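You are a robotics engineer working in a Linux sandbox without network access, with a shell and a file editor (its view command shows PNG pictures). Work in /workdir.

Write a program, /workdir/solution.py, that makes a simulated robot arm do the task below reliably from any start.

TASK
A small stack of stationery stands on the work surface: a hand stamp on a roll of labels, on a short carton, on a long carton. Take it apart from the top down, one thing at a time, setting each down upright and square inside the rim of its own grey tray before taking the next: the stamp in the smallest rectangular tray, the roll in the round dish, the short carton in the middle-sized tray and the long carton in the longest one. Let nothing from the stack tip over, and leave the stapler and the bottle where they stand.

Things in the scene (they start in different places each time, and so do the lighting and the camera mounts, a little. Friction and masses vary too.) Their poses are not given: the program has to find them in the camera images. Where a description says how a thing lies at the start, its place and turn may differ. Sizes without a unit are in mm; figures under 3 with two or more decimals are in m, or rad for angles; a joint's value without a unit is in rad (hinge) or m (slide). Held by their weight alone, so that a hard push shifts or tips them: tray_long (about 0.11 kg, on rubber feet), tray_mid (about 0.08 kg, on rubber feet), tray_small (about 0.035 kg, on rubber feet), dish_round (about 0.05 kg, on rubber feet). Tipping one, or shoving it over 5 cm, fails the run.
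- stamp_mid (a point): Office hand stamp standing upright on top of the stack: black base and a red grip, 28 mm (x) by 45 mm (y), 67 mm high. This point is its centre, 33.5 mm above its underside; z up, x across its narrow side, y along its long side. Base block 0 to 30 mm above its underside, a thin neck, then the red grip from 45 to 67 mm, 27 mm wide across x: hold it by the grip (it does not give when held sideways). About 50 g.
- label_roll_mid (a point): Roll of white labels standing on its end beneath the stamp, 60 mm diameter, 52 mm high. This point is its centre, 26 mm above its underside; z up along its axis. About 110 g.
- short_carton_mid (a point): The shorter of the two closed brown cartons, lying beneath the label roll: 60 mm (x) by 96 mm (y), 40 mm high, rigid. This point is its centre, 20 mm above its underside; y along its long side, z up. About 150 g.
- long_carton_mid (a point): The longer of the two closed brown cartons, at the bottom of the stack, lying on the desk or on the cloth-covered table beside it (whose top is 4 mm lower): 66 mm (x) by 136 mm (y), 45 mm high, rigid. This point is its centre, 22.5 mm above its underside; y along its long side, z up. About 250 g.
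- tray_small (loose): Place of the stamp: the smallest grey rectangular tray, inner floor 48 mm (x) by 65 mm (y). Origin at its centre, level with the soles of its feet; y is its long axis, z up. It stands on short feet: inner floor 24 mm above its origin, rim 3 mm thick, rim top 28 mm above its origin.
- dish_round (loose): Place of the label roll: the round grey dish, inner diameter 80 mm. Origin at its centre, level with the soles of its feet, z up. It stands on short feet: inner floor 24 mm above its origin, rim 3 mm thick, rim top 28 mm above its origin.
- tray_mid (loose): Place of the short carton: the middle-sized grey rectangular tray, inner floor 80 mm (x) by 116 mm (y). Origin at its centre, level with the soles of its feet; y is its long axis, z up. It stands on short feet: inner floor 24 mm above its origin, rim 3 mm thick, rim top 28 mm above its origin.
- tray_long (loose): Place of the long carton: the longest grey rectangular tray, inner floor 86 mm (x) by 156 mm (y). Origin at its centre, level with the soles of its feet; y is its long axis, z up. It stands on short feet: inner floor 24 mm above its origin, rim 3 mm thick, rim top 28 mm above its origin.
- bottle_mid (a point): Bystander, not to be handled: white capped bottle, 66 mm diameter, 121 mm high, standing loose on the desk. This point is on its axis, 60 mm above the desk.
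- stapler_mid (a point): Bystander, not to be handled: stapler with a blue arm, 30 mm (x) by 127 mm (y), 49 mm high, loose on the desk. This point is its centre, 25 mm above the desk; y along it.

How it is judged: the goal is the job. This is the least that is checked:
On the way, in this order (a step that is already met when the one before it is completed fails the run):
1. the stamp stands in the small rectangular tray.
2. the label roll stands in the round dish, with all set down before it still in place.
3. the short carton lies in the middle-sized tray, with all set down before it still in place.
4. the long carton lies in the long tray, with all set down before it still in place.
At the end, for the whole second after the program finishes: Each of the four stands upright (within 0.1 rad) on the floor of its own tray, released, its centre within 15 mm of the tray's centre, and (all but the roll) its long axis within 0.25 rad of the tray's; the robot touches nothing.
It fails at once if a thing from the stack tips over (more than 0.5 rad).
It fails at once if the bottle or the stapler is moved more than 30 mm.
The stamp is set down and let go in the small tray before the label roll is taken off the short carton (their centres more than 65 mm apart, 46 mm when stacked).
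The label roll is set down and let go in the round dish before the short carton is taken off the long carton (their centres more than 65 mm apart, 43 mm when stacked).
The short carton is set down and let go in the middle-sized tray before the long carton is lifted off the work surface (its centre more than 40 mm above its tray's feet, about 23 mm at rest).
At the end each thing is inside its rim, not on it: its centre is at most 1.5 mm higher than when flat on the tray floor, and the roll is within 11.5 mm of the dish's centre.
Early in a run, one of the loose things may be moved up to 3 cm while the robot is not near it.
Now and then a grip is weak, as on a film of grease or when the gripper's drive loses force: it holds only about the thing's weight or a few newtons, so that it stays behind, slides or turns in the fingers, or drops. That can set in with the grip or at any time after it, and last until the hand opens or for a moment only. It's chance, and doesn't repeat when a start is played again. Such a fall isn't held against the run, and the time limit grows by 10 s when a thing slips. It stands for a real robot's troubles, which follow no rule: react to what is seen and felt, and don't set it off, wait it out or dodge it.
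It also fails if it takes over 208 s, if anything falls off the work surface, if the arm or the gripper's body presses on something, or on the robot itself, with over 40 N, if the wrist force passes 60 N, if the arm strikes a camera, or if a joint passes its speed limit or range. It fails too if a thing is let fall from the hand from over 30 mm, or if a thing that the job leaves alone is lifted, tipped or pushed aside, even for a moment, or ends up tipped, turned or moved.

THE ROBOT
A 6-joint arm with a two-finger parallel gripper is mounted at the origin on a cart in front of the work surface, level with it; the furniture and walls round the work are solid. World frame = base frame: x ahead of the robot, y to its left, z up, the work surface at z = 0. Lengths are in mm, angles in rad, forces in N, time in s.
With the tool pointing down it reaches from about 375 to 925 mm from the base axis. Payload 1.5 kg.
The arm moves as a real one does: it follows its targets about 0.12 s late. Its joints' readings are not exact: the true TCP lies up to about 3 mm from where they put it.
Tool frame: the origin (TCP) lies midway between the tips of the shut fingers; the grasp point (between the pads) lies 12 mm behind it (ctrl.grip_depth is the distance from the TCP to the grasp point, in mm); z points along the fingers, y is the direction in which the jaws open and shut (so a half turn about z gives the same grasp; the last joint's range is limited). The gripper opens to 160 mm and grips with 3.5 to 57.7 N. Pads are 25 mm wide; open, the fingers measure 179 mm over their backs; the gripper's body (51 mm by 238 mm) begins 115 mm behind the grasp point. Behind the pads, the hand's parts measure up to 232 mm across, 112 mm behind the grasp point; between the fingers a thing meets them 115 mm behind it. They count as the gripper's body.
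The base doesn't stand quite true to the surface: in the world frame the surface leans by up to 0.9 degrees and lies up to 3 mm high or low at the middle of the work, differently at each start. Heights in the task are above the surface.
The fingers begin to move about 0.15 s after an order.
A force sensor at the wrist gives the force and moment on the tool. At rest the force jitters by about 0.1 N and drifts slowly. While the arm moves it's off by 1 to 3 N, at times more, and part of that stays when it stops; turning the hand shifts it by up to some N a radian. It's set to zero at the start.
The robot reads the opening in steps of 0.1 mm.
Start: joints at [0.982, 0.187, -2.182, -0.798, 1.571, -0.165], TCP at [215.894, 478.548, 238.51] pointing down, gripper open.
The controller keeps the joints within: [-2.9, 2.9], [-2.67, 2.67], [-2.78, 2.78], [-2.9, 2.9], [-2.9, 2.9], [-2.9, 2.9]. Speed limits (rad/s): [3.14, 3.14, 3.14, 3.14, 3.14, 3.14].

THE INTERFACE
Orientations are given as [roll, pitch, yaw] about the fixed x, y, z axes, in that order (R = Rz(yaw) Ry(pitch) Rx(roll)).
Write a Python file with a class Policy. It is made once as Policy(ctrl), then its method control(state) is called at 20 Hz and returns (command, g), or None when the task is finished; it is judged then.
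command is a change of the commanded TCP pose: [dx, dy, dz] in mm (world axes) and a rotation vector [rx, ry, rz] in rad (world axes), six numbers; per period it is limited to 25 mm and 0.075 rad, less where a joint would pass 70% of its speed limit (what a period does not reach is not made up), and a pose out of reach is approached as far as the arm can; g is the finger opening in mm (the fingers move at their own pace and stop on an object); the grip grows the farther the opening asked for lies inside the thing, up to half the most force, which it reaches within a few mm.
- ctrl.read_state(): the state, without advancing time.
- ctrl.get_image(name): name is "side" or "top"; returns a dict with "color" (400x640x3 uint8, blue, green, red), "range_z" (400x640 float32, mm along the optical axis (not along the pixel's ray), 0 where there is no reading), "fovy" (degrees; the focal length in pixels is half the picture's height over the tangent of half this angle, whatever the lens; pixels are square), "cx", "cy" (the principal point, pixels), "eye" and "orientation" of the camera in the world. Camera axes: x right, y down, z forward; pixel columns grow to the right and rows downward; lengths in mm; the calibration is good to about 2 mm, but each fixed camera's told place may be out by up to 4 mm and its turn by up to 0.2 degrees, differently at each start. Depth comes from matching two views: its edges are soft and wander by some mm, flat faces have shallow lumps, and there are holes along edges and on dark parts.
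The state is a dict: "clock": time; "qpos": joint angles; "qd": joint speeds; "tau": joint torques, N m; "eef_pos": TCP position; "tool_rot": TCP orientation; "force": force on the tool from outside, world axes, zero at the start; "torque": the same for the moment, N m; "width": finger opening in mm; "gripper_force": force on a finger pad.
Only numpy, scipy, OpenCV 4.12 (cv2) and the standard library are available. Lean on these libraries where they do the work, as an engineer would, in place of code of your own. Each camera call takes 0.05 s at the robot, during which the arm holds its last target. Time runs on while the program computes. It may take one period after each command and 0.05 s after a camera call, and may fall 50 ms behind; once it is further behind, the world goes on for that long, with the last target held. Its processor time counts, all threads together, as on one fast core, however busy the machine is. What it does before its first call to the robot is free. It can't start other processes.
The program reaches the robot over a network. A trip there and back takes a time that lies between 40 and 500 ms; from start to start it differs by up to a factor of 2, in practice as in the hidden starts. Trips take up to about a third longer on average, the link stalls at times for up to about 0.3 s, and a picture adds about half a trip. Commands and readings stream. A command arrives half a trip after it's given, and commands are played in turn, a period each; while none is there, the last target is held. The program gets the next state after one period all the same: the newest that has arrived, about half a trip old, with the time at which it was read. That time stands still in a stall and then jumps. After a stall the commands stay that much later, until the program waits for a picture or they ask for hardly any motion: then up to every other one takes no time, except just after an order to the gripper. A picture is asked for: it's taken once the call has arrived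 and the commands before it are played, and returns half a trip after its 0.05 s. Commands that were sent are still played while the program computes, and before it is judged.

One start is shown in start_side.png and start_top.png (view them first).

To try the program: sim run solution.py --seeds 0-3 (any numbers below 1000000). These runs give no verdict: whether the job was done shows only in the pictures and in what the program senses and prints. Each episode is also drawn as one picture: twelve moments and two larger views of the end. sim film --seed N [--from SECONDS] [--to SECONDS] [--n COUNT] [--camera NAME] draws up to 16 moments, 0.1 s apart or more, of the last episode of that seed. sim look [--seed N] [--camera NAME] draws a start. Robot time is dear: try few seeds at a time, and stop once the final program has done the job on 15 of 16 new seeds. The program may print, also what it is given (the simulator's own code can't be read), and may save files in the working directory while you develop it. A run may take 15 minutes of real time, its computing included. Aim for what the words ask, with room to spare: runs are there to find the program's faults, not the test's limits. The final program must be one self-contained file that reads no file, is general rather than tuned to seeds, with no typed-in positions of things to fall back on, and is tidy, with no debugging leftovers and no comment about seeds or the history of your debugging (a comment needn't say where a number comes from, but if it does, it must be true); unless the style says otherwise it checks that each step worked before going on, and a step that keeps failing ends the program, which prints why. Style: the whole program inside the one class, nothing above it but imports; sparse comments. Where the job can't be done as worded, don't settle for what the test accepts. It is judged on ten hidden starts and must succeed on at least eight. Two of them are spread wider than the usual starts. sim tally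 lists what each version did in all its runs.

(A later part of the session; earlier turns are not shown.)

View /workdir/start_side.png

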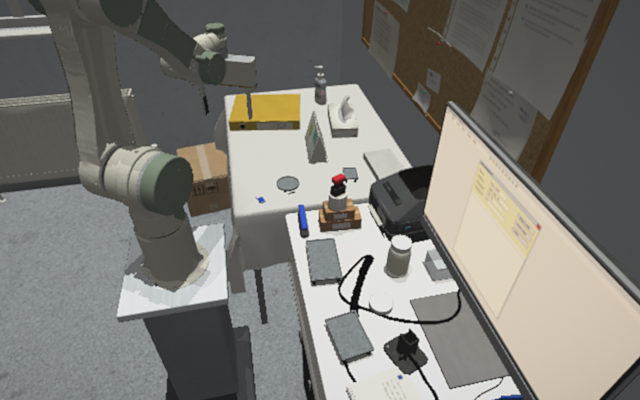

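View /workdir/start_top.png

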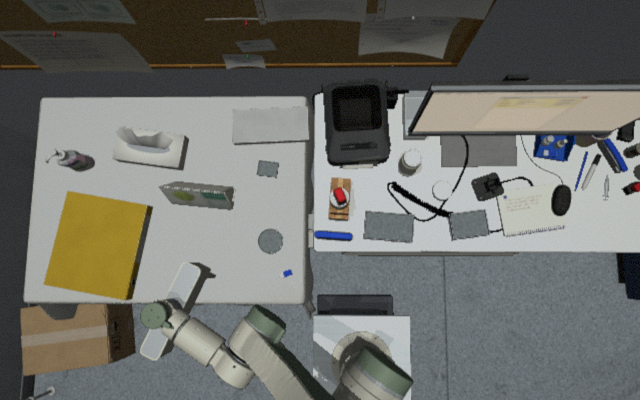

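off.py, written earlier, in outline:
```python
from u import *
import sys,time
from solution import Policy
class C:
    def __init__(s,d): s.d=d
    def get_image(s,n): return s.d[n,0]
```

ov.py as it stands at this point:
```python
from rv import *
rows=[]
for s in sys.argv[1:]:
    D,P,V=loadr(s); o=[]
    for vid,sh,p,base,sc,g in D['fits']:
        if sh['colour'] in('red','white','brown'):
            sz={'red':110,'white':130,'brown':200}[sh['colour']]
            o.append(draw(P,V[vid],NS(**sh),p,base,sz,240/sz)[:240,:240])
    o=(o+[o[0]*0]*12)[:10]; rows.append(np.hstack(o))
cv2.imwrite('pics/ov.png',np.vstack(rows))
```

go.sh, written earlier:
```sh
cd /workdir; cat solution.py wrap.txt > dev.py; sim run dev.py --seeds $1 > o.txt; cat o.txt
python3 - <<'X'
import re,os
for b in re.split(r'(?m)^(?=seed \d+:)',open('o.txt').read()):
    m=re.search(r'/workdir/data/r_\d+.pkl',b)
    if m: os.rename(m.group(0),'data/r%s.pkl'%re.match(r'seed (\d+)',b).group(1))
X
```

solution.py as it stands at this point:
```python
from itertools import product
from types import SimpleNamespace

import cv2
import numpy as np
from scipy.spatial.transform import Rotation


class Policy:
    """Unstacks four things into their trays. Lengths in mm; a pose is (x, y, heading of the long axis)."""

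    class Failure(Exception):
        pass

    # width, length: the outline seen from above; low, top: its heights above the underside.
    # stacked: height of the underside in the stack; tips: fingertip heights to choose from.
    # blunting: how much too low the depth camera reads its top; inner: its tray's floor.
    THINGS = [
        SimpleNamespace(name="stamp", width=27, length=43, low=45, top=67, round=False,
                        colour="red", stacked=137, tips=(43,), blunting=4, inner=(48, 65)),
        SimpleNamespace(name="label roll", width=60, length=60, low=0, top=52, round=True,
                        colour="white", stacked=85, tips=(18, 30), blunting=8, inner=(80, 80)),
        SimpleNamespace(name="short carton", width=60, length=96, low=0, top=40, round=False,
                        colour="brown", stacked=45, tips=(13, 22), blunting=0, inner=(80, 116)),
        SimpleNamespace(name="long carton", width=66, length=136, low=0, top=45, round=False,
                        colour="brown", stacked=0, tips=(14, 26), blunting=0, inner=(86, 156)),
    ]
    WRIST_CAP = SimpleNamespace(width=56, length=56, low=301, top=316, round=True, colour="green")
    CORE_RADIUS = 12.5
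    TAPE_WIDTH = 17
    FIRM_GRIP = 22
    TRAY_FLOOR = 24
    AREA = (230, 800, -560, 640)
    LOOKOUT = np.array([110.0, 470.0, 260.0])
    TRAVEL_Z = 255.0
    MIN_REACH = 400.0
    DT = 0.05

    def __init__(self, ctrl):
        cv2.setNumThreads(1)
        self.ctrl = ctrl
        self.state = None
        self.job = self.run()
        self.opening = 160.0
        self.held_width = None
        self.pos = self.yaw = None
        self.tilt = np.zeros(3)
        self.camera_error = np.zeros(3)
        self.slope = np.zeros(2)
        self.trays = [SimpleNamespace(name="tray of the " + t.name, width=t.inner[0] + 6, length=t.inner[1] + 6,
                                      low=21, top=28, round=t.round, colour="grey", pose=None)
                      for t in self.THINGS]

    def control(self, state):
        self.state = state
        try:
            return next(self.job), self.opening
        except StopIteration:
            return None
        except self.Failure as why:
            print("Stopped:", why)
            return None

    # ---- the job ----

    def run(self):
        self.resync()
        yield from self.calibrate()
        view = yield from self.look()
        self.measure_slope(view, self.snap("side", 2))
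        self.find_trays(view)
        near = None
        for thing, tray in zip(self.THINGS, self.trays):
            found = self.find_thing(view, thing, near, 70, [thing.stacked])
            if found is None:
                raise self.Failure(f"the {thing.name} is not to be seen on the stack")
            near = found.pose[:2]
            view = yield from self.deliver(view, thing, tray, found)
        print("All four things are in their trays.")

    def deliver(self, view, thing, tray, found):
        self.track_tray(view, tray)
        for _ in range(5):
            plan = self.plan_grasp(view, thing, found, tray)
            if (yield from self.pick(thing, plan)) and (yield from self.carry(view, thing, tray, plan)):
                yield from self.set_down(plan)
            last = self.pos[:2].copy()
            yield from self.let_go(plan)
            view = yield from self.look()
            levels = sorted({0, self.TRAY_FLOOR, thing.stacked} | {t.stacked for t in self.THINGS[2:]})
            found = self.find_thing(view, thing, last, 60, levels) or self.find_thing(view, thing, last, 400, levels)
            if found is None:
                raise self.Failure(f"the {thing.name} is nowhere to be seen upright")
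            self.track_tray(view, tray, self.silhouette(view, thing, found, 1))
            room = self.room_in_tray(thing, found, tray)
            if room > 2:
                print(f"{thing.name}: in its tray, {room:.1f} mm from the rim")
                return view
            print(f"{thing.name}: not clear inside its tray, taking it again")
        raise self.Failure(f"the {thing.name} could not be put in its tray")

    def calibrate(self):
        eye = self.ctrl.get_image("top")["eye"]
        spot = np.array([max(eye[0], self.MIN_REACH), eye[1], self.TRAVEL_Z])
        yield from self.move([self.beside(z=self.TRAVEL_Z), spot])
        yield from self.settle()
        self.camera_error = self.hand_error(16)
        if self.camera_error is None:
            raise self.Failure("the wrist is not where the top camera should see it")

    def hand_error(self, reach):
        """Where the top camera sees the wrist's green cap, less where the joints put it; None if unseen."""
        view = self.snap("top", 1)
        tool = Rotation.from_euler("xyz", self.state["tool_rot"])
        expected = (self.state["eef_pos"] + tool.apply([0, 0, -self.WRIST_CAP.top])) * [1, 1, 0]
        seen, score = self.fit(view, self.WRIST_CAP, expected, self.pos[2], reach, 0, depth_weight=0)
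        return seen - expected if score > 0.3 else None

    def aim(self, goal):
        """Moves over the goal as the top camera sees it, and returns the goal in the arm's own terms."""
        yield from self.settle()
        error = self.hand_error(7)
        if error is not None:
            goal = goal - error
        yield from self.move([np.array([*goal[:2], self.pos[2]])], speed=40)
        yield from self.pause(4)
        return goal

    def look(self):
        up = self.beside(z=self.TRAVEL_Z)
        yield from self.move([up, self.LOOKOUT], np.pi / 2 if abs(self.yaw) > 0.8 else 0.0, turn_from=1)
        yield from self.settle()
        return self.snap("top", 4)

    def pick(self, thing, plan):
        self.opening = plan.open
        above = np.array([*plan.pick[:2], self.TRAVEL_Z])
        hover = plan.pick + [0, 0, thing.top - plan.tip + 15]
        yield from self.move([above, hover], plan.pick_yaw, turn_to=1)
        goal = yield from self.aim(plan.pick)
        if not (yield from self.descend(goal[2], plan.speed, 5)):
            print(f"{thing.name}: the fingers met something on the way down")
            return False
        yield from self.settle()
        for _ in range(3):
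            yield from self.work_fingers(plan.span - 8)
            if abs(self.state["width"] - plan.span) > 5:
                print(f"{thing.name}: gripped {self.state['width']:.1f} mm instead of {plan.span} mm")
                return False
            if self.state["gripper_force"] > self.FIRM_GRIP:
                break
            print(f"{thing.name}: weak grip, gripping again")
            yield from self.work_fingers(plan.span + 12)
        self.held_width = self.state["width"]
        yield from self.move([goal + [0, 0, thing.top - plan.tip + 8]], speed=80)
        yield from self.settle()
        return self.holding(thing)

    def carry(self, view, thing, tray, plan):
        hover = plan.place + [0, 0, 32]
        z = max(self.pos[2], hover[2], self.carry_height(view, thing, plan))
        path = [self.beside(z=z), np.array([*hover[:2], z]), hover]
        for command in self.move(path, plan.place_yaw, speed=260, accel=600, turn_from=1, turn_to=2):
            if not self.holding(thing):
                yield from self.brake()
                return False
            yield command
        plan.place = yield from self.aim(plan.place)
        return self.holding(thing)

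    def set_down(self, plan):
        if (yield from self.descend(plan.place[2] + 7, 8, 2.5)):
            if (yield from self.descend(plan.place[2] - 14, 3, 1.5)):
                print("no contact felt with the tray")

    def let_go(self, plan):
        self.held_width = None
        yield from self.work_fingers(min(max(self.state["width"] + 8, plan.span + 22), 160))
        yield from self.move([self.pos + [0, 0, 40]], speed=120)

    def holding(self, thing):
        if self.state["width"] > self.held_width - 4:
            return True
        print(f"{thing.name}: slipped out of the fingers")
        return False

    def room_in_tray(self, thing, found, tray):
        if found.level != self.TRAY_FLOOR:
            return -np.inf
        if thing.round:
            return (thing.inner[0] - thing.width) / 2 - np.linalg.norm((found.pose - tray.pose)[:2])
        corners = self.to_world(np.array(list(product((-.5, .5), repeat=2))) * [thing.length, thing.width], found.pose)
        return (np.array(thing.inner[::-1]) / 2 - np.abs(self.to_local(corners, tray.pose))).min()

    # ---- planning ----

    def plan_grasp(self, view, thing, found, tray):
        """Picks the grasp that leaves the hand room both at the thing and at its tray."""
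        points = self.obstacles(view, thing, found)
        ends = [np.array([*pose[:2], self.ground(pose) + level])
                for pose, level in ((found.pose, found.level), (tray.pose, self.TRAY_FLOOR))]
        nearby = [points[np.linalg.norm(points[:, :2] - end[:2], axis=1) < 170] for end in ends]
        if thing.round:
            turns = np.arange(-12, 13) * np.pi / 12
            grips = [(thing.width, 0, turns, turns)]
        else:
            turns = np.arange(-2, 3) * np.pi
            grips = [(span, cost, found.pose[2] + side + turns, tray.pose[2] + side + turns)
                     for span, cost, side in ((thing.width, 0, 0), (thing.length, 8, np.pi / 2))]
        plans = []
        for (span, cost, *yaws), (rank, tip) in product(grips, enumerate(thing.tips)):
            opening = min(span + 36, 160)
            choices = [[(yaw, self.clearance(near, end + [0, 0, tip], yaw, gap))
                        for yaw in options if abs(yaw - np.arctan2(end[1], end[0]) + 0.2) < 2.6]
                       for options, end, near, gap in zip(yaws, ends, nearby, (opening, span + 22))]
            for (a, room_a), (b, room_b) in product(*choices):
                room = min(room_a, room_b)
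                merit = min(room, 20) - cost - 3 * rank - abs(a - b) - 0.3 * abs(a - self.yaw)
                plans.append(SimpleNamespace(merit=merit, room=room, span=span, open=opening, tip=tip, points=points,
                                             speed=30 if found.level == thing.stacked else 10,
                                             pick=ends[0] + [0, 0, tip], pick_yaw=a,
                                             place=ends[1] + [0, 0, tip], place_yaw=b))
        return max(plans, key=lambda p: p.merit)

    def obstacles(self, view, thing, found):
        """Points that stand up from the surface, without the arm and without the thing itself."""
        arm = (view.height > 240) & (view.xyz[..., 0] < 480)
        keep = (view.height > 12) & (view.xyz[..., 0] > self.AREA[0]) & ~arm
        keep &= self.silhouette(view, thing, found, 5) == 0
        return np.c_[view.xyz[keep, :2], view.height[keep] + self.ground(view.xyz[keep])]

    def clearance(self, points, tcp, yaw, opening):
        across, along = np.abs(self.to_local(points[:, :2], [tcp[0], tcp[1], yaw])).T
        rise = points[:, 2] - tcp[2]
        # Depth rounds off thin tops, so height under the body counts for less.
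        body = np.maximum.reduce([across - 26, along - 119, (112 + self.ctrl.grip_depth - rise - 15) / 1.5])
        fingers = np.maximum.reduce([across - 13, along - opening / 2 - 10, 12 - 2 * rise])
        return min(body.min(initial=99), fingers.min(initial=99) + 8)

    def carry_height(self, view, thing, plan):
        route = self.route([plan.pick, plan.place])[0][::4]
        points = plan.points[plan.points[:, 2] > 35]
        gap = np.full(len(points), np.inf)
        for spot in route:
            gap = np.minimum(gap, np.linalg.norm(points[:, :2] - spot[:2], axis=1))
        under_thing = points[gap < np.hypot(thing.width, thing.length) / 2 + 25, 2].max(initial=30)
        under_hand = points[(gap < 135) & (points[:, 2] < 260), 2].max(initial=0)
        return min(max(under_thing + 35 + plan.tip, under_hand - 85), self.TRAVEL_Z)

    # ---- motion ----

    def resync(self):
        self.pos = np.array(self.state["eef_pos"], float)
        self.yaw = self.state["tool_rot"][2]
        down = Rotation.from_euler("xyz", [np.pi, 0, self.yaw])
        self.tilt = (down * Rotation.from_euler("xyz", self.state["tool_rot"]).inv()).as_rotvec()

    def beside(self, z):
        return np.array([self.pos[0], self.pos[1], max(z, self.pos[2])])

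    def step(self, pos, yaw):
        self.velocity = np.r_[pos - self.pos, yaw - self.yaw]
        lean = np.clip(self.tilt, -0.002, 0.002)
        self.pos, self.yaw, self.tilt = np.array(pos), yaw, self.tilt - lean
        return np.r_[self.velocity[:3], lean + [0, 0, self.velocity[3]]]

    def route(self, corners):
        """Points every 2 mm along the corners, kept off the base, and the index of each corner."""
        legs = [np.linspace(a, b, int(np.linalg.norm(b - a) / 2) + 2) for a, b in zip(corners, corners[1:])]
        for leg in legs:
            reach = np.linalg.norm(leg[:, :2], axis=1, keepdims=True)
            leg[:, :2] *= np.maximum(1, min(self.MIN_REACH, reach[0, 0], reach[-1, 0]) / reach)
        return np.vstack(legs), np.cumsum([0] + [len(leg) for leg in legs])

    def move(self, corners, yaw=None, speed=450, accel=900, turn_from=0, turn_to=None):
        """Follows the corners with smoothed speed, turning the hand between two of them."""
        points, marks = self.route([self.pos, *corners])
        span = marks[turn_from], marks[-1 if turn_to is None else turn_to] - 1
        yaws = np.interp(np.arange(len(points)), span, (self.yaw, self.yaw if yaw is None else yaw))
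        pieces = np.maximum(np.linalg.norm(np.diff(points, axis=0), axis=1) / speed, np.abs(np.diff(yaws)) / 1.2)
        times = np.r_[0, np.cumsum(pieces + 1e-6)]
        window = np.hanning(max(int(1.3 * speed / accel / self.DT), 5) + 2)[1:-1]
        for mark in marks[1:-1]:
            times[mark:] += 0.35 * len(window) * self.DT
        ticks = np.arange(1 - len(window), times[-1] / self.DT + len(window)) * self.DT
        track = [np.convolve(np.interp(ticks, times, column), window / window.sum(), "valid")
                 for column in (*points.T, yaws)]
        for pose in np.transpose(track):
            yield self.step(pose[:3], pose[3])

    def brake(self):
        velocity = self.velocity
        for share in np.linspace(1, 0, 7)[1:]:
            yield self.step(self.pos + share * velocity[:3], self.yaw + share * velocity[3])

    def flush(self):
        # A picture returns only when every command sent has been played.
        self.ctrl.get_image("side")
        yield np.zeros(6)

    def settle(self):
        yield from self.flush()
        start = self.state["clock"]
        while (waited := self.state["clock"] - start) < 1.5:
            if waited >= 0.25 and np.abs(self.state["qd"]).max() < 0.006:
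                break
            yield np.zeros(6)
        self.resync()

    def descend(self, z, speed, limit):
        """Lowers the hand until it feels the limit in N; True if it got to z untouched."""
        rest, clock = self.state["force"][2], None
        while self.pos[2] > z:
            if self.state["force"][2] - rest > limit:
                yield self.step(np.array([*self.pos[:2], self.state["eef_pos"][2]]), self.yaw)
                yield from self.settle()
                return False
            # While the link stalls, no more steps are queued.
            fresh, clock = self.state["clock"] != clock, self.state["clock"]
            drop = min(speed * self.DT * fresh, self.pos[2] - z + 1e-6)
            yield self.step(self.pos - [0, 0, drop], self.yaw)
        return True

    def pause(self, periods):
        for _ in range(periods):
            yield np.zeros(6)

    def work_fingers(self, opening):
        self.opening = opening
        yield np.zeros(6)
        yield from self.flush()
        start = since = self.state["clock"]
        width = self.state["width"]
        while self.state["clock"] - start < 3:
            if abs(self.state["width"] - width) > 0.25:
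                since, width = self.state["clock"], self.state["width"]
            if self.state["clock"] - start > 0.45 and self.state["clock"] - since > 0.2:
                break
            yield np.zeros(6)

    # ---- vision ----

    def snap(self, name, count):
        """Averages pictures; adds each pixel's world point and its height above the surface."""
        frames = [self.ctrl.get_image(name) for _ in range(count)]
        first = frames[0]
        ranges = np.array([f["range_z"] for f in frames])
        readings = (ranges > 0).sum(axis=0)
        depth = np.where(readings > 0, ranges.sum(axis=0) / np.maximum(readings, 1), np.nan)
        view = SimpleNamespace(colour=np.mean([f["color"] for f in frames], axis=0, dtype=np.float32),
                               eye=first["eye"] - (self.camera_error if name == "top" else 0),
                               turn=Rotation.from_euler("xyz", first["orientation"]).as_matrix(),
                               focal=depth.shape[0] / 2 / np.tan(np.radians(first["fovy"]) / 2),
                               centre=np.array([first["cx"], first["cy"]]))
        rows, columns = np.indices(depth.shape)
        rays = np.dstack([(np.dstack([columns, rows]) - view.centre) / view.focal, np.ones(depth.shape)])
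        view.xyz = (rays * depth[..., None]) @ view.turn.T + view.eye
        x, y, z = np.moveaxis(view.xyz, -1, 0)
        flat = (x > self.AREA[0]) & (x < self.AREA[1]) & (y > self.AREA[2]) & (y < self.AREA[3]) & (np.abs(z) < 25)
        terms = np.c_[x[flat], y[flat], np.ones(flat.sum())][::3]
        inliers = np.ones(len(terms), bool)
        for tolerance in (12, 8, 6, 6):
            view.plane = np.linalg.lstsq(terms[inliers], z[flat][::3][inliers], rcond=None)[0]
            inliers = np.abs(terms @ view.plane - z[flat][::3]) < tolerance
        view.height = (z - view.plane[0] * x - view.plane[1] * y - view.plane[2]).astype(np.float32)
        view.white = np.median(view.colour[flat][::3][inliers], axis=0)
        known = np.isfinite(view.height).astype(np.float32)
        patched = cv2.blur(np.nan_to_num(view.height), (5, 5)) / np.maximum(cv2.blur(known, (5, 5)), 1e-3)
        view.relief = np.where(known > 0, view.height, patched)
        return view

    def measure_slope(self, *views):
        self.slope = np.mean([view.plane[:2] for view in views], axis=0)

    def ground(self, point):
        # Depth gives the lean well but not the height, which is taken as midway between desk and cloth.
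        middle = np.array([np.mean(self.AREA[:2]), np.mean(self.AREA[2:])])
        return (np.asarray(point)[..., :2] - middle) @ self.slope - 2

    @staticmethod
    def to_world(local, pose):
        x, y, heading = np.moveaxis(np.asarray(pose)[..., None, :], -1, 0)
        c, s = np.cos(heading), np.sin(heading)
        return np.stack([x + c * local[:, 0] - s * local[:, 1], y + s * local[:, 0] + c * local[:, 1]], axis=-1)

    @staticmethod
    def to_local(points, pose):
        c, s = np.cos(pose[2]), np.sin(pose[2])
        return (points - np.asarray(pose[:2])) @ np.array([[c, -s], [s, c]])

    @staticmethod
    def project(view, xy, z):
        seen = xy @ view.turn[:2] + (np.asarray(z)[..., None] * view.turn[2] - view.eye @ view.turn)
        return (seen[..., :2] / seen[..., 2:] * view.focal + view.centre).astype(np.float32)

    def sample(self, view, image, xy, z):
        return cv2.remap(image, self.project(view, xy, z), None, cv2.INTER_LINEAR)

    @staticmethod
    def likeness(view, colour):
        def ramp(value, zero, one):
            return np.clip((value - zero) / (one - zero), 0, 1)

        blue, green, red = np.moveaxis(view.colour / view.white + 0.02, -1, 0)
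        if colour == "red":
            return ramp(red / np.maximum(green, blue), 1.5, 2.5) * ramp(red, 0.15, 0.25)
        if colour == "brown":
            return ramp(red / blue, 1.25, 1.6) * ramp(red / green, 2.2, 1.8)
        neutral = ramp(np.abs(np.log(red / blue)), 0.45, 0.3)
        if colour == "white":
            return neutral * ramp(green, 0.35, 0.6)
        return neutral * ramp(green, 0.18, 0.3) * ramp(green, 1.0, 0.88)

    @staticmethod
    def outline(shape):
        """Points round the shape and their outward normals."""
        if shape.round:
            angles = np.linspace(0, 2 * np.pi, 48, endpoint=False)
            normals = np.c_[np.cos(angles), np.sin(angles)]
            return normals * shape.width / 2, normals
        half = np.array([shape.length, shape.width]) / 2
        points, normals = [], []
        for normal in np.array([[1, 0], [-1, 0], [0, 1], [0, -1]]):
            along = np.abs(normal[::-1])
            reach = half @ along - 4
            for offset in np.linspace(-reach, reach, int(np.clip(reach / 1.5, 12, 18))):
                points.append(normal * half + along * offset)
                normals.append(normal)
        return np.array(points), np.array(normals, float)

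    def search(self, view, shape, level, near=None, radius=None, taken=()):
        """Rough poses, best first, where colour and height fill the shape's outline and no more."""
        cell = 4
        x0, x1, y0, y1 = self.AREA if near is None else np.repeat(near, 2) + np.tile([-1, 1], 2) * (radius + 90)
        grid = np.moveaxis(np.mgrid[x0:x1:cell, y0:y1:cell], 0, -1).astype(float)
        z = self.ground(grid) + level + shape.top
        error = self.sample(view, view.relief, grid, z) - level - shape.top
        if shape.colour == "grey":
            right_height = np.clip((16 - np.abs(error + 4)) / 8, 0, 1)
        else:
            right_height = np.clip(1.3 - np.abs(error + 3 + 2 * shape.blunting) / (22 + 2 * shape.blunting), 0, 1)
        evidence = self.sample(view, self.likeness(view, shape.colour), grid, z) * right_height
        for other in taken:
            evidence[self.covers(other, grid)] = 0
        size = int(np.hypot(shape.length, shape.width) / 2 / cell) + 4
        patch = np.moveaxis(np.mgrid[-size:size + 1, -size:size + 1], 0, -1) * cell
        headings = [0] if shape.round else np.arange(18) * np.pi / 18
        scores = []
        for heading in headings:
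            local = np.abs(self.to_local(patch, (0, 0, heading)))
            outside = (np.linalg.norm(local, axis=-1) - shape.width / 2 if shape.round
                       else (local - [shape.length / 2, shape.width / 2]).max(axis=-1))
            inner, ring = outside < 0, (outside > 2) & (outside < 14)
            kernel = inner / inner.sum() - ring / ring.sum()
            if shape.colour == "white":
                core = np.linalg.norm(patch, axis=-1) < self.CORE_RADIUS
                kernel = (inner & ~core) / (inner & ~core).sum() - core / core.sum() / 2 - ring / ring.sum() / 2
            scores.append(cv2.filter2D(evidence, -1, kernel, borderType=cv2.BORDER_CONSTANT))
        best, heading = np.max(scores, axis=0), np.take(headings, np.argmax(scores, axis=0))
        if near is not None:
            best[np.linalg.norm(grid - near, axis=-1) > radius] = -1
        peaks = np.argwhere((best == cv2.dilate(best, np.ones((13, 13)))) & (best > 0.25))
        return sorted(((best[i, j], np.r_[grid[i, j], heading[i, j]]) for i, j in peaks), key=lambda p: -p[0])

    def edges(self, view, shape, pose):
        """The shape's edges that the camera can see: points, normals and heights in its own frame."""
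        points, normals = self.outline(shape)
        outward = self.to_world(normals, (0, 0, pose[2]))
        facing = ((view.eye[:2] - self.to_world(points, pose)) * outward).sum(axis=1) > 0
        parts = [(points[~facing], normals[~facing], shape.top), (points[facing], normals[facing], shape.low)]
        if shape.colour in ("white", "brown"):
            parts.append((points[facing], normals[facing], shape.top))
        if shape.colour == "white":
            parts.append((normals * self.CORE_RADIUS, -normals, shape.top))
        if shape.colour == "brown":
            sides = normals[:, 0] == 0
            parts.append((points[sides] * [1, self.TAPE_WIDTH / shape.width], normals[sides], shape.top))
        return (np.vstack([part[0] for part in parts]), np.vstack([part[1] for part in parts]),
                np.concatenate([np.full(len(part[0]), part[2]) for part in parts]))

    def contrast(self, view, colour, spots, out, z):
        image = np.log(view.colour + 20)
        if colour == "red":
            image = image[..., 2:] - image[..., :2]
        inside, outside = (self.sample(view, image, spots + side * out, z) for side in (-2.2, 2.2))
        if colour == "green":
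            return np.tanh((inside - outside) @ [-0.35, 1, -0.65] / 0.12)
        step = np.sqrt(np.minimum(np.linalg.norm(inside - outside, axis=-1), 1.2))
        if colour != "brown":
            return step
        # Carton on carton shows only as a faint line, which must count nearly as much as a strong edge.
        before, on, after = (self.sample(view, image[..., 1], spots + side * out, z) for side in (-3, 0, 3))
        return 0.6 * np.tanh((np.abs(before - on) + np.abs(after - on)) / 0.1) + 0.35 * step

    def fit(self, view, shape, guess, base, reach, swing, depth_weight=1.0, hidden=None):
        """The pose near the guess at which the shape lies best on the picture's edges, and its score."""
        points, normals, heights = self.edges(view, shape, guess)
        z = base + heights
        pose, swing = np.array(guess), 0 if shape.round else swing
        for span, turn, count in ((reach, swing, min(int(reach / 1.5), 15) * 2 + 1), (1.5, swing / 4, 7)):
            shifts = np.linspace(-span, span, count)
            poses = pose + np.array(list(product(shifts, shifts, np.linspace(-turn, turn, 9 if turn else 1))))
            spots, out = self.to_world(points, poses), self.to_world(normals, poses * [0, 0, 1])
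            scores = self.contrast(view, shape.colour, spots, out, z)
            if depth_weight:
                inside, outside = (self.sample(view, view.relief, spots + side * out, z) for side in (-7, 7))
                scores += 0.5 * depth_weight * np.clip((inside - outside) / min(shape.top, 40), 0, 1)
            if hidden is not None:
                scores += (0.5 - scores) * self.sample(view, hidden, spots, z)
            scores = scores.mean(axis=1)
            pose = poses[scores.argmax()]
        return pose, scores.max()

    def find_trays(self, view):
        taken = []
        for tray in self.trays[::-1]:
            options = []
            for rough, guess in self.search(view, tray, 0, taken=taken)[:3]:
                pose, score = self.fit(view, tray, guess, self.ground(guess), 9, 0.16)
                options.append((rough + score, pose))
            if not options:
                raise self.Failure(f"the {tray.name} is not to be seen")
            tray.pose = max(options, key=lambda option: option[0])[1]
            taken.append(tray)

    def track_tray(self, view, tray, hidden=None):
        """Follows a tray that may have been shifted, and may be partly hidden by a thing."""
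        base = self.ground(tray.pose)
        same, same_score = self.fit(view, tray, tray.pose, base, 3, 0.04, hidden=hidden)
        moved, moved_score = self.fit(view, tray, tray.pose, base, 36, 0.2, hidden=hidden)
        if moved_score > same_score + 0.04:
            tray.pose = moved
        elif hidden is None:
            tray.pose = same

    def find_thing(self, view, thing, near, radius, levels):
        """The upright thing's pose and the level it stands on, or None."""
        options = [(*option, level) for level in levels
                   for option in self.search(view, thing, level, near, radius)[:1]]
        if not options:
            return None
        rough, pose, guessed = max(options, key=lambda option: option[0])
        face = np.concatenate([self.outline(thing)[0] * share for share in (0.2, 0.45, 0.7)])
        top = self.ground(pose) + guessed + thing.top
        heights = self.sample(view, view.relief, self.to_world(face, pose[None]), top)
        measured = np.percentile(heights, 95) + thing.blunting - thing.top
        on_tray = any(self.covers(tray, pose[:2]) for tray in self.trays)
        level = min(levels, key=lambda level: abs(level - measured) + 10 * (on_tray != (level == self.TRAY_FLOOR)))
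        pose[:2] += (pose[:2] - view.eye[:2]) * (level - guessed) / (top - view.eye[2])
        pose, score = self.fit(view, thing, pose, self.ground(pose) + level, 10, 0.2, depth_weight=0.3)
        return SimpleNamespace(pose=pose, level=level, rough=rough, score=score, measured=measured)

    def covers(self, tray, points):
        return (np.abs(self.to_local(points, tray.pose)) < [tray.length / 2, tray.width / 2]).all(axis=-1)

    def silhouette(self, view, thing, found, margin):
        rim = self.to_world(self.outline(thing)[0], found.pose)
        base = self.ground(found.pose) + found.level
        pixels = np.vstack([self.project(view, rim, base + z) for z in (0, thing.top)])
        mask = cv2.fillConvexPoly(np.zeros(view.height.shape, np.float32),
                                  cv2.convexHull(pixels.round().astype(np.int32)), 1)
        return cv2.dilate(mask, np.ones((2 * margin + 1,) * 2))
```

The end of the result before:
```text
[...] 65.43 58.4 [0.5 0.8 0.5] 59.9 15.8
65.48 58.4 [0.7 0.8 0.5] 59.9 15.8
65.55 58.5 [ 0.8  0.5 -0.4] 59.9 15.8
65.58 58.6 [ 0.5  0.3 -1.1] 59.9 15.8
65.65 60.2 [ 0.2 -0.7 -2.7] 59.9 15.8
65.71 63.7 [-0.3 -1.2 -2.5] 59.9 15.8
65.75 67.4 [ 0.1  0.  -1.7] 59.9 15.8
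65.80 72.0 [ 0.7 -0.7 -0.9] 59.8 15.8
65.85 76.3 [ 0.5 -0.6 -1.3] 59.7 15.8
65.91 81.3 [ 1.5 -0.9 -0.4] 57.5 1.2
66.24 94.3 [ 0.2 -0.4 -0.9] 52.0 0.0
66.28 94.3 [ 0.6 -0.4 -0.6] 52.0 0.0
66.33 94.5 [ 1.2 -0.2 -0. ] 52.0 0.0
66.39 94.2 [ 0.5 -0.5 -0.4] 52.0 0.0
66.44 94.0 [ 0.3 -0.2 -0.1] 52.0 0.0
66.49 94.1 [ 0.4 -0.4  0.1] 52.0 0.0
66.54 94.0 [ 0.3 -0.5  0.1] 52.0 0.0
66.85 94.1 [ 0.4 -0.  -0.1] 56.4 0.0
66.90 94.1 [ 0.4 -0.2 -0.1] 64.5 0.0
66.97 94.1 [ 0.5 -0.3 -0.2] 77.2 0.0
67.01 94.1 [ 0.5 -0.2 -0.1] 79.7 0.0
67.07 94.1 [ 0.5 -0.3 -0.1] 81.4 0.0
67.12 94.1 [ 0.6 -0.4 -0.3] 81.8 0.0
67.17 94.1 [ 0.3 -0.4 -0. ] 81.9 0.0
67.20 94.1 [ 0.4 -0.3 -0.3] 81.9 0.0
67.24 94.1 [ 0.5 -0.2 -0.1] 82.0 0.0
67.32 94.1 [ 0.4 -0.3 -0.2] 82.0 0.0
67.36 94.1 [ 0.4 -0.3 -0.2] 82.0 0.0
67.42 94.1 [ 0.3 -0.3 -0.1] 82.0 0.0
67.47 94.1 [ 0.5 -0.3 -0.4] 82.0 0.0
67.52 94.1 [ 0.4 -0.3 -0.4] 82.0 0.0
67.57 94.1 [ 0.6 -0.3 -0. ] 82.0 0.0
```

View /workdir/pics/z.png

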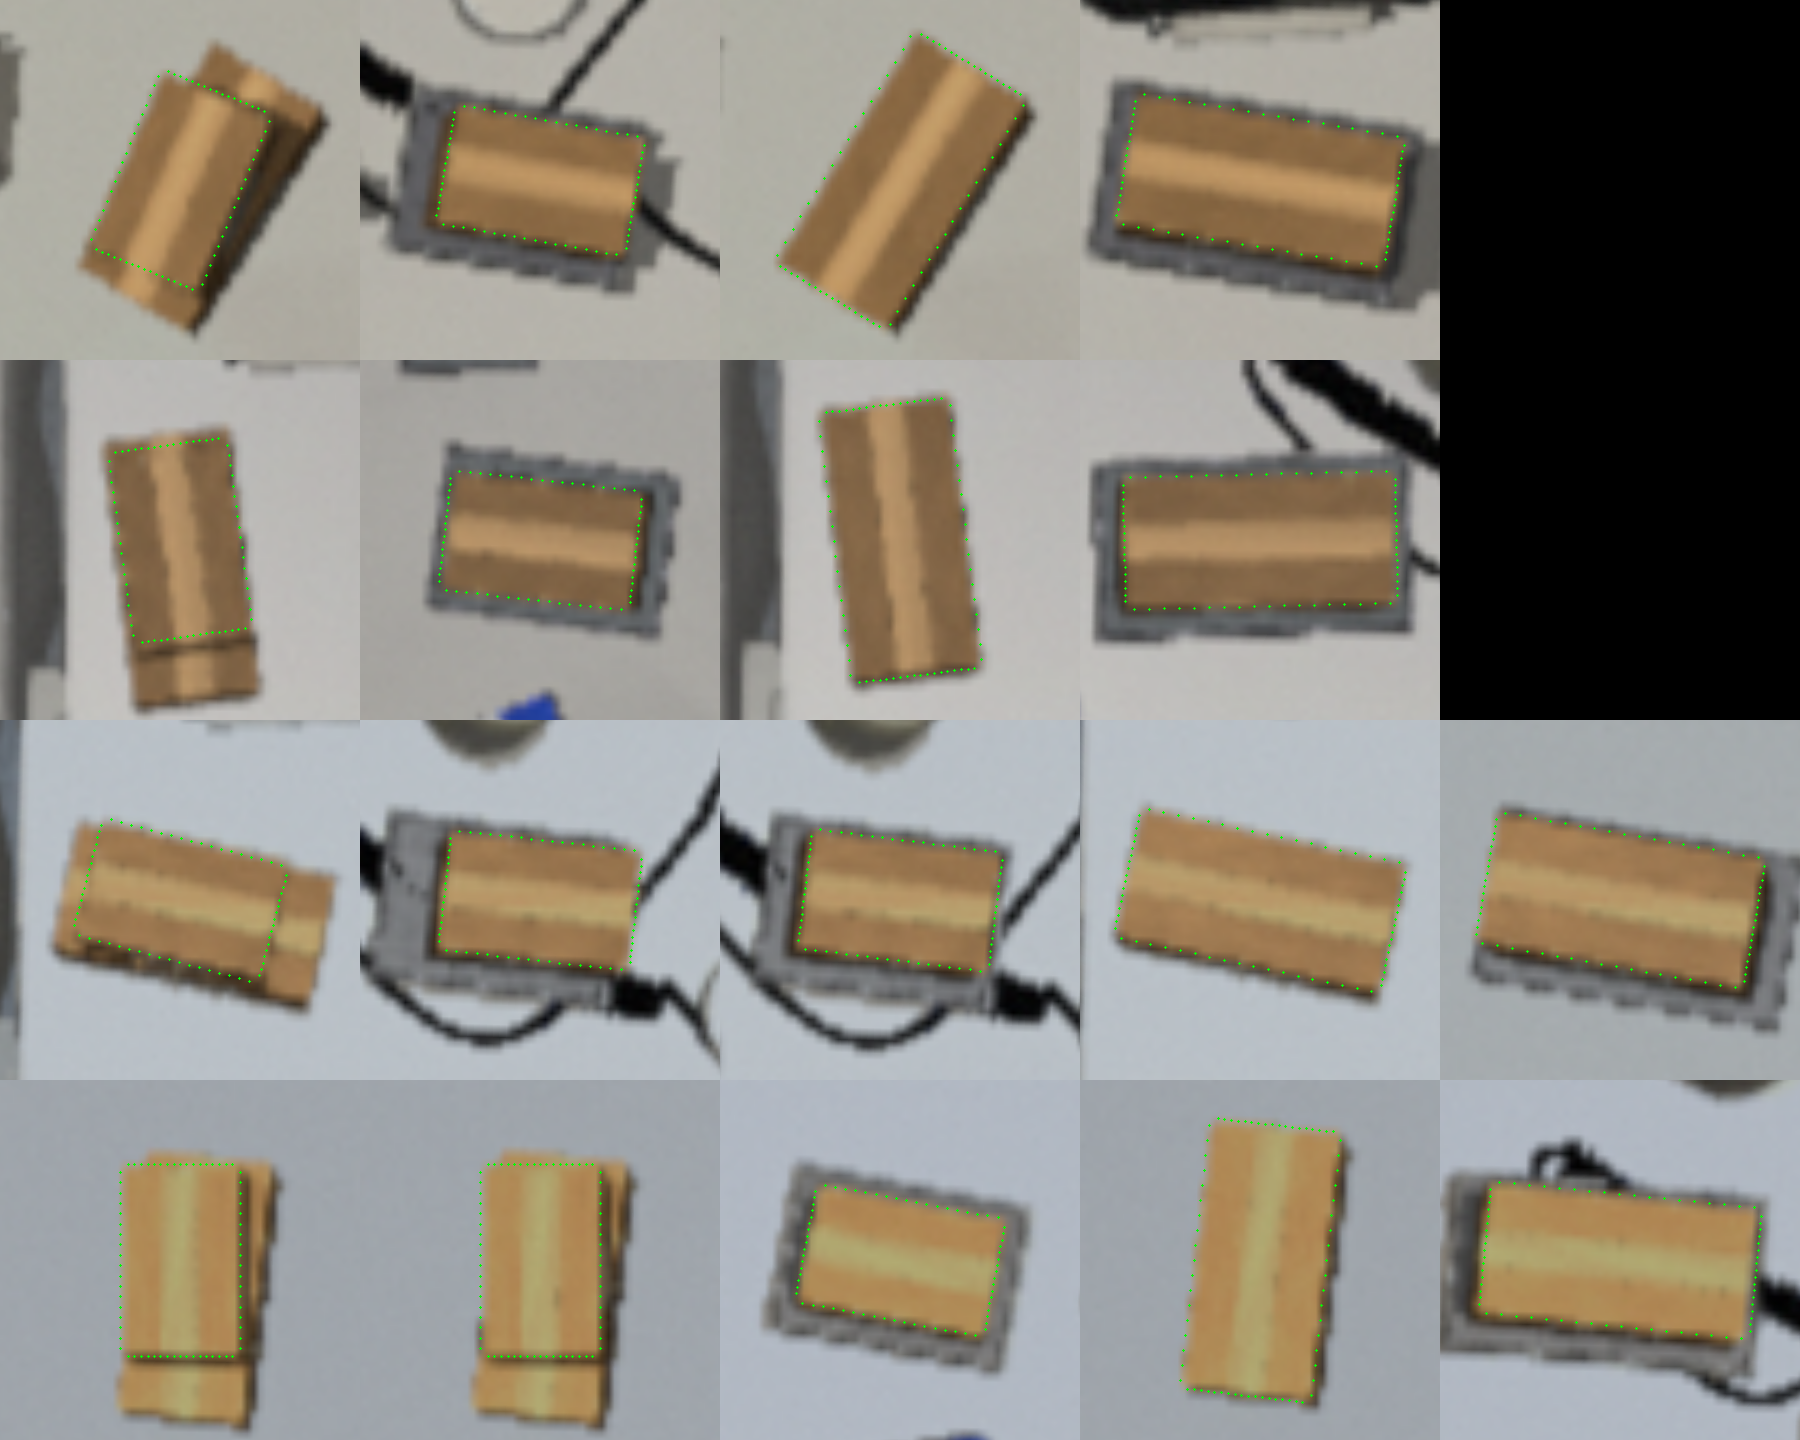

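```bash
cd /workdir; python3 - <<'E'
t=open('solution.py').read()
def rep(a,b):
    global t
    assert t.count(a)==1,a
    t=t.replace(a,b)
def between(a,b,new):
    global t
    i=t.index(a); j=t.index(b,i); t=t[:i]+new+t[j:]
between("        near = None\n","    def calibrate",'''        near = None
        for count, (thing, tray) in enumerate(zip(self.THINGS, self.trays)):
            found = self.find_thing(view, thing, near, 70, [thing.stacked])
            if found is None:
                raise self.Failure(f"the {thing.name} is not to be seen on the stack")
            near = found.pose[:2]
            self.track_tray(view, tray)
            view = yield from self.deliver(view, thing, tray, found)
            for earlier, its_tray in zip(self.THINGS[:count], self.trays):
                found, room = self.inspect(view, earlier, its_tray, its_tray.pose[:2])
                if room < 0:
                    print(f"{earlier.name}: no longer inside its tray, taking it again")
                    view = yield from self.deliver(view, earlier, its_tray, found)
        print("All four things are in their trays.")

    def deliver(self, view, thing, tray, found):
        for _ in range(5):
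            plan = self.plan_grasp(view, thing, found, tray)
            if (yield from self.pick(thing, plan)) and (yield from self.carry(thing, tray, plan)):
                yield from self.set_down(plan.place[2])
            last = self.pos[:2].copy()
            yield from self.let_go(plan)
            view = yield from self.look()
            found, room = self.inspect(view, thing, tray, last)
            if room > 2.5:
                print(f"{thing.name}: in its tray, {room:.1f} mm from the rim")
                return view
            print(f"{thing.name}: not clear inside its tray, taking it again")
        raise self.Failure(f"the {thing.name} could not be put in its tray")

    def inspect(self, view, thing, tray, near):
        """Finds the thing wherever it stands, and its distance inside its tray's rim."""
        levels = sorted({self.TRAY_FLOOR} | {t.stacked for t in self.THINGS if t.stacked <= thing.stacked})
        found = self.find_thing(view, thing, near, 60, levels) or self.find_thing(view, thing, near, 400, levels)
        if found is None:
            raise self.Failure(f"the {thing.name} is nowhere to be seen upright")
        self.track_tray(view, tray, self.silhouette(view, thing, found, 1))
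        return found, self.room_in_tray(thing, found, tray)

''')
between("        for _ in range(3):\n            yield from self.work_fingers(plan.span - 8)","    def let_go",'''        for _ in range(3):
            yield from self.work_fingers(plan.span - 8)
            if abs(self.state["width"] - plan.span) > 5:
                print(f"{thing.name}: gripped {self.state['width']:.1f} mm instead of {plan.span} mm")
                return False
            if self.state["gripper_force"] < self.FIRM_GRIP:
                print(f"{thing.name}: weak grip, gripping again")
                yield from self.work_fingers(plan.span + 12)
                continue
            self.held_width = self.state["width"]
            # Straight up until the fingers would be clear of a thing that stayed behind.
            yield from self.move([goal + [0, 0, thing.top - plan.tip + 8]], speed=80)
            yield from self.settle()
            if not self.holding(thing):
                return False
            if self.state["gripper_force"] < self.FIRM_GRIP:
                print(f"{thing.name}: the grip weakened, putting it back")
                yield from self.set_down(goal[2])
                return False
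            return True
        return False

    def carry(self, thing, tray, plan):
        view, before = self.snap("top", 1), tray.pose
        self.track_tray(view, tray, cv2.dilate((view.relief > 50).astype(np.float32), np.ones((9, 9))))
        shift = tray.pose - before
        plan.place[:2] += shift[:2]
        hover = plan.place + [0, 0, 32]
        z = max(self.pos[2], hover[2], self.carry_height(thing, plan))
        path = [self.beside(z=z), np.array([*hover[:2], z]), hover]
        for command in self.move(path, plan.place_yaw + shift[2], speed=260, accel=600, turn_from=1, turn_to=2):
            yield command
            if not self.holding(thing):
                yield from self.brake()
                return False
        plan.place = yield from self.aim(plan.place)
        return self.holding(thing)

    def set_down(self, z):
        if (yield from self.descend(z + 7, 8, 2.5)) and (yield from self.descend(z - 14, 3, 1.5)):
            print("no contact felt while setting down")

''')
rep("def carry_height(self, view, thing, plan)","def carry_height(self, thing, plan)")
between("        moved, moved_score =","    def find_thing",'''        if hidden is None:
            tray.pose = same
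        if same_score < 0.78:
            moved, moved_score = self.fit(view, tray, tray.pose, base, 36, 0.2, hidden=hidden)
            if moved_score > max(same_score + 0.15, 0.8):
                print(f"the {tray.name} has been moved")
                tray.pose = moved

''')
open('solution.py','w').write(t)
t=open('wrap.txt').read()
rep("def set_down(s,plan):","def set_down(s,z):"); rep("set_down(plan)","set_down(z)"); rep("s.pos[2]-plan.place[2],*w,max(F)-F[0],F[-1]-F[0]),(s.pos-plan.place)[:2].round(1))","s.pos[2]-z,*w,max(F)-F[0],F[-1]-F[0]))")
rep("f=super().find_thing(v,t,*a); print(","f=super().find_thing(v,t,*a)\n        if getattr(s,'cur',t) is not t and a[-1]!=[t.stacked] and f and f.level==24: return f\n        s.cur=t; print(")
rep("; print(s.T(),'  offset'","\n        if s.cur is t: print(s.T(),'  offset'"); rep("(not t.round))); return","(not t.round)))\n        return")
open('wrap.txt','w').write(t)
E
cat > v13.py <<'E'
from off import *
import io,contextlib
rng=np.random.default_rng(0); S=[];E=[]
for i in range(24):
    P=Policy(C(load(i))); v=P.snap('top',1); P.find_trays(v)
    for tr in P.trays:
        p=tr.pose.copy(); S.append(P.fit(v,tr,p,P.ground(p),3,.04)[1])
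        a=rng.uniform(0,6.28); r=rng.uniform(10,30); tr.pose=p+[r*np.cos(a),r*np.sin(a),0]
        with contextlib.redirect_stdout(io.StringIO()): P.track_tray(v,tr)
        e=np.linalg.norm((tr.pose-p)[:2]); E.append(e)
        if e>2: print(i,tr.name,round(r),round(e,1),S[-1],P.fit(v,tr,tr.pose,P.ground(p),3,.04)[1])
print(np.sort(S)[:10].round(2))
E
python3 v13.py
```

```text
0 tray of the label roll 10 6.6 1.1174604 1.1070256
1 tray of the label roll 10 4.7 1.1094226 1.1079403
1 tray of the short carton 11 4.4 1.0547462 1.054527
14 tray of the long carton 11 5.3 0.96895367 0.9586671
[0.82 0.83 0.83 0.86 0.87 0.87 0.88 0.89 0.89 0.89]
```

```bash
cd /workdir; python3 - <<'E'
t=open('solution.py').read()
i=t.index("        if hidden is None:\n            tray.pose = same"); j=t.index("    def find_thing")
t=t[:i]+'''        if hidden is not None and same_score > 0.78:
            return
        moved, moved_score = self.fit(view, tray, tray.pose, base, 36, 0.2, hidden=hidden)
        if hidden is None:
            tray.pose = moved if moved_score > same_score else same
        elif moved_score > max(same_score + 0.15, 0.8):
            tray.pose = moved

'''+t[j:]
open('solution.py','w').write(t)
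E
python3 v13.py; bash go.sh 5-8; python3 ov.py 5 6 7 8
```

```text
19 tray of the stamp 23 3.5 0.96584606 0.96665883
[0.82 0.83 0.83 0.86 0.87 0.87 0.88 0.89 0.89 0.89]
seed 5: ran (110.19 s, 2.21 s of it while the program computed)
  peaks (forces smoothed over 0.04 s; joint_speed as a share of its limit): {'wrist_N': 8.38, 'joint_speed': 0.6}
  printed:
       3.0     hand [0. 0.] 0.52
       3.0 cal [0. 0. 0.] 0.52
       5.9   find stamp ([517.83, 310.83, 2.58], 137, 0.7, 1.0, 134)
       5.9   plan room 59 span 27 tip 43 yaws 2.58 1.46 [340. 392.  68.]
      10.8     hand [ 0.5 -0.5] 0.47
      19.2     hand [1.2 0. ] 0.46
      25.9   down dz 1.6 w 26.4 gf 28.6 peak 7.5 end 7.3
      29.7   find stamp ([343.05, 390.55, 1.51], 24, 0.78, 1.09, 23)
      29.7   offset [-1.2 -2.7] turn 0.05
    stamp: in its tray, 6.8 mm from the rim
      29.7   find label roll ([516.0, 310.83, 0.0], 85, 0.81, 0.9, 85)
      29.7   plan room 46 span 60 tip 18 yaws 1.57 1.57 [ 438. -276.   36.]
      33.6     hand [ 0.5 -1. ] 0.46
    label roll: weak grip, gripping again
      45.2     hand [-0.8 -0.5] 0.5
      52.8   down dz -1.2 w 59.6 gf 28.9 peak 8.5 end 8.5
      58.4   find label roll ([435.67, -273.3, 0.0], 24, 0.68, 0.96, 22)
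      58.4   offset [-1.8  2.7] turn 0.00
    label roll: in its tray, 6.7 mm from the rim
      58.4   find short carton ([521.67, 313.17, 0.0], 45, 0.88, 0.83, 44)
      58.4   plan room 17 span 60 tip 22 yaws 0.00 1.39 [507.  60.  44.]
      63.0     hand [ 0.5 -0.5] 0.47
      70.8     hand [ 0.  -0.5] 0.49
      77.0   down dz 4.0 w 59.8 gf 28.8 peak 2.5 end 2.0
      81.7   find short carton ([506.9, 59.06, 1.38], 24, 0.93, 0.85, 25)
      81.7   offset [-0.5  0. ] turn -0.00
    short carton: in its tray, 9.4 mm from the rim
      81.7   find long carton ([513.67, 313.67, 3.03], 0, 0.87, 0.81, -1)
      81.7   plan room 32 span 136 tip 14 yaws 1.46 -0.09 [ 524. -124.   34.]
      86.3     hand [ 1.  -0.5] 0.43
      95.9     hand [ 0.5 -0.8] 0.5
     102.2   down dz 3.5 w 135.8 gf 28.8 peak 8.7 end 8.6
     107.3   find long carton ([524.56, -126.74, 1.47], 24, 0.88, 0.89, 29)
     107.3   offset [-2.2 -0.8] turn -0.01
    long carton: in its tray, 7.6 mm from the rim
    All four things are in their trays.
    /workdir/data/r_1799222582595723059.pkl
seed 6: ran (122.15 s, 2.16 s of it while the program computed)
  peaks (forces smoothed over 0.04 s; joint_speed as a share of its limit): {'wrist_N': 10.2, 'joint_speed': 0.5}
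  printed:
       3.0     hand [ 1.1 -1.6] 0.49
       3.0 cal [ 1.1 -1.6  0. ] 0.49
       6.1   find stamp ([620.17, 321.67, 0.97], 137, 0.58, 0.83, 129)
       6.1   plan room 97 span 27 tip 43 yaws -2.17 -1.43 [ 400. -339.   66.]
      13.6     hand [0.8 1.8] 0.46
      24.5     hand [ 0.5 -2.8] 0.41
      30.5   down dz 4.2 w 27.0 gf 27.7 peak 8.5 end 8.5
      36.6   find stamp ([398.85, -336.93, 1.78], 24, 0.66, 0.88, 21)
      36.6   offset [2.1 0.4] turn 0.07
    stamp: in its tray, 7.9 mm from the rim
      36.6   find label roll ([619.0, 320.5, 0.0], 85, 0.66, 0.85, 80)
      36.6   plan room 22 span 60 tip 18 yaws 1.57 1.57 [ 551. -128.   40.]
      41.3     hand [1.2 1.2] 0.44
    label roll: weak grip, gripping again
      53.6     hand [ 1.2 -1.8] 0.42
      61.4   down dz -1.0 w 59.6 gf 28.8 peak 9.7 end 9.7
      66.5   find label roll ([550.68, -126.05, 0.0], 24, 0.54, 0.83, 22)
      66.5   offset [-0.3  1.9] turn 0.00
    label roll: in its tray, 8.0 mm from the rim
      66.5   find short carton ([622.83, 327.33, 0.89], 45, 0.71, 0.81, 40)
      66.5   plan room 31 span 96 tip 13 yaws -0.69 -0.07 [548.  74.  35.]
      72.2     hand [0.8 1.2] 0.44
    short carton: weak grip, gripping again
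      82.6     hand [1.2 0. ] 0.45
      88.7   down dz 4.2 w 95.8 gf 28.8 peak 3.6 end 2.1
      93.5   find short carton ([547.1, 72.61, 1.5], 24, 0.88, 0.75, 27)
      93.5   offset [-1.9  0.3] turn -0.00
    short carton: in its tray, 7.9 mm from the rim
      93.5   find long carton ([618.83, 326.17, 0.87], 0, 0.8, 0.84, -2)
      93.5   plan room 19 span 66 tip 14 yaws 0.87 1.53 [392. 339.  36.]
      98.7     hand [1.2 0.8] 0.44
     107.9     hand [0.5 1.2] 0.44
     114.7   down dz 2.1 w 65.8 gf 28.8 peak 1.8 end 1.3
     119.0   find long carton ([393.53, 339.86, 1.52], 24, 0.86, 0.84, 23)
     119.0   offset [ 1. -2.] turn -0.00
    long carton: in its tray, 7.7 mm from the rim
    All four things are in their trays.
    /workdir/data/r_1799222600275918095.pkl
seed 7: ran (123.03 s, 1.95 s of it while the program computed)
  peaks (forces smoothed over 0.04 s; joint_speed as a share of its limit): {'wrist_N': 10.84, 'joint_speed': 0.43}
  printed:
       3.0     hand [ 0.5 -0.5] 0.59
       3.0 cal [ 0.5 -0.5  0. ] 0.59
       6.1   find stamp ([540.83, 30.83, 1.21], 137, 0.78, 1.08, 141)
       6.1   plan room 76 span 27 tip 43 yaws 1.21 1.51 [ 522. -322.   62.]
      12.2     hand [1.2 0.5] 0.54
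      21.5     hand [ 1.2 -1.2] 0.47
      29.4   down dz -0.6 w 27.0 gf 27.9 peak 6.9 end 6.6
      35.0   find stamp ([523.6, -319.92, 1.46], 24, 0.81, 1.01, 25)
      35.0   offset [ 2.1 -1. ] turn -0.05
    stamp: in its tray, 8.2 mm from the rim
      35.0   find label roll ([542.0, 33.0, 0.0], 85, 0.81, 0.9, 88)
      35.0   plan room 30 span 60 tip 18 yaws 1.57 1.57 [516. 344.  43.]
      40.0     hand [1.2 0. ] 0.54
      49.6     hand [0.8 0.8] 0.53
      59.7   down dz -7.1 w 59.6 gf 28.8 peak 8.0 end 7.7
      64.3   find label roll ([516.44, 342.68, 0.0], 24, 0.56, 0.91, 21)
      64.3   offset [ 0.9 -1.3] turn 0.00
    label roll: in its tray, 8.4 mm from the rim
      64.3   find short carton ([541.5, 27.33, 1.3], 45, 0.84, 0.84, 46)
      64.3   plan room 16 span 60 tip 22 yaws 1.30 1.69 [ 500. -188.   42.]
      69.5     hand [1.2 0. ] 0.54
      77.7     hand [ 0.5 -0.5] 0.51
      85.6   down dz -0.6 w 59.9 gf 28.7 peak 4.2 end 2.3
      91.0   find short carton ([502.51, -187.9, 1.71], 24, 0.89, 0.88, 26)
      91.0   offset [-0.8 -2.9] turn 0.02
    short carton: in its tray, 6.2 mm from the rim
      91.0   find long carton ([544.33, 35.33, 1.31], 0, 0.88, 0.91, 1)
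      91.0   plan room 38 span 136 tip 14 yaws -0.26 -0.11 [392. 366.  38.]
      96.6     hand [1.2 0.5] 0.52
     106.9     hand [1.  0.5] 0.52
     115.4   down dz -2.4 w 135.8 gf 28.8 peak 9.0 end 9.0
     119.7   find long carton ([392.3, 367.41, 1.47], 24, 0.87, 0.86, 24)
     119.7   offset [ 0.9 -0.2] turn 0.01
    long carton: in its tray, 8.8 mm from the rim
    All four things are in their trays.
    /workdir/data/r_1799222605255613035.pkl
seed 8: ran (112.9 s, 2.1 s of it while the program computed)
  peaks (forces smoothed over 0.04 s; joint_speed as a share of its limit): {'wrist_N': 8.32, 'joint_speed': 0.51}
  printed:
       2.9     hand [ 0.  -1.1] 0.45
       2.9 cal [ 0.  -1.1  0. ] 0.45
       5.6   find stamp ([539.67, 14.33, 0.97], 137, 0.71, 1.09, 137)
       5.6   plan room 40 span 27 tip 43 yaws 0.97 1.47 [440. -66.  66.]
      10.6     hand [ 0.5 -0.5] 0.41
      18.3     hand [ 0.  -1.2] 0.46
      25.5   down dz 0.2 w 26.4 gf 28.7 peak 8.7 end 8.7
      30.1   find stamp ([439.97, -63.4, 1.45], 24, 0.74, 1.14, 22)
      30.1   offset [2.6 0.3] turn -0.02
    stamp: in its tray, 8.1 mm from the rim
      30.1   find label roll ([540.67, 16.5, 0.0], 85, 0.81, 0.86, 87)
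      30.1   plan room 32 span 60 tip 18 yaws 1.57 1.57 [662. 279.  38.]
      34.4     hand [ 1. -1.] 0.41
      43.1     hand [1.2 0. ] 0.45
      52.6   down dz -7.1 w 59.6 gf 28.8 peak 3.4 end 3.4
      57.3   find label roll ([659.3, 276.14, 0.0], 24, 0.6, 0.9, 23)
      57.3   offset [-2.2 -2.9] turn 0.00
    label roll: in its tray, 6.4 mm from the rim
      57.3   find short carton ([540.17, 15.5, 1.07], 45, 0.84, 0.88, 47)
      57.3   plan room 14 span 60 tip 13 yaws 1.07 1.51 [430. 329.  33.]
      61.8     hand [ 0.5 -0.8] 0.39
      69.9     hand [0.5 0.5] 0.46
      77.8   down dz -2.0 w 59.9 gf 28.7 peak 4.6 end 2.8
      82.0   find short carton ([430.49, 331.75, 1.53], 24, 0.89, 0.86, 25)
      82.0   offset [2.7 0.2] turn 0.02
    short carton: in its tray, 6.7 mm from the rim
      82.0   find long carton ([543.0, 19.5, 1.18], 0, 0.91, 0.91, 0)
      82.0   plan room 23 span 136 tip 14 yaws -0.39 0.12 [ 467. -222.   38.]
      87.0     hand [ 0.  -0.5] 0.45
    long carton: weak grip, gripping again
      97.4     hand [-0.5 -1.8] 0.4
     105.0   down dz -1.6 w 135.8 gf 28.8 peak 10.0 end 9.9
     110.3   find long carton ([467.95, -221.09, 1.68], 24, 0.9, 0.89, 24)
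     110.3   offset [ 0.3 -1. ] turn -0.00
    long carton: in its tray, 8.7 mm from the rim
    All four things are in their trays.
    /workdir/data/r_1799222610306517072.pkl
seed 5 drawn, picture: /workdir/pics/film_40_5.png
seed 6 drawn, picture: /workdir/pics/film_40_6.png
seed 7 drawn, picture: /workdir/pics/film_40_7.png
seed 8 drawn, picture: /workdir/pics/film_40_8.png
4 run
```

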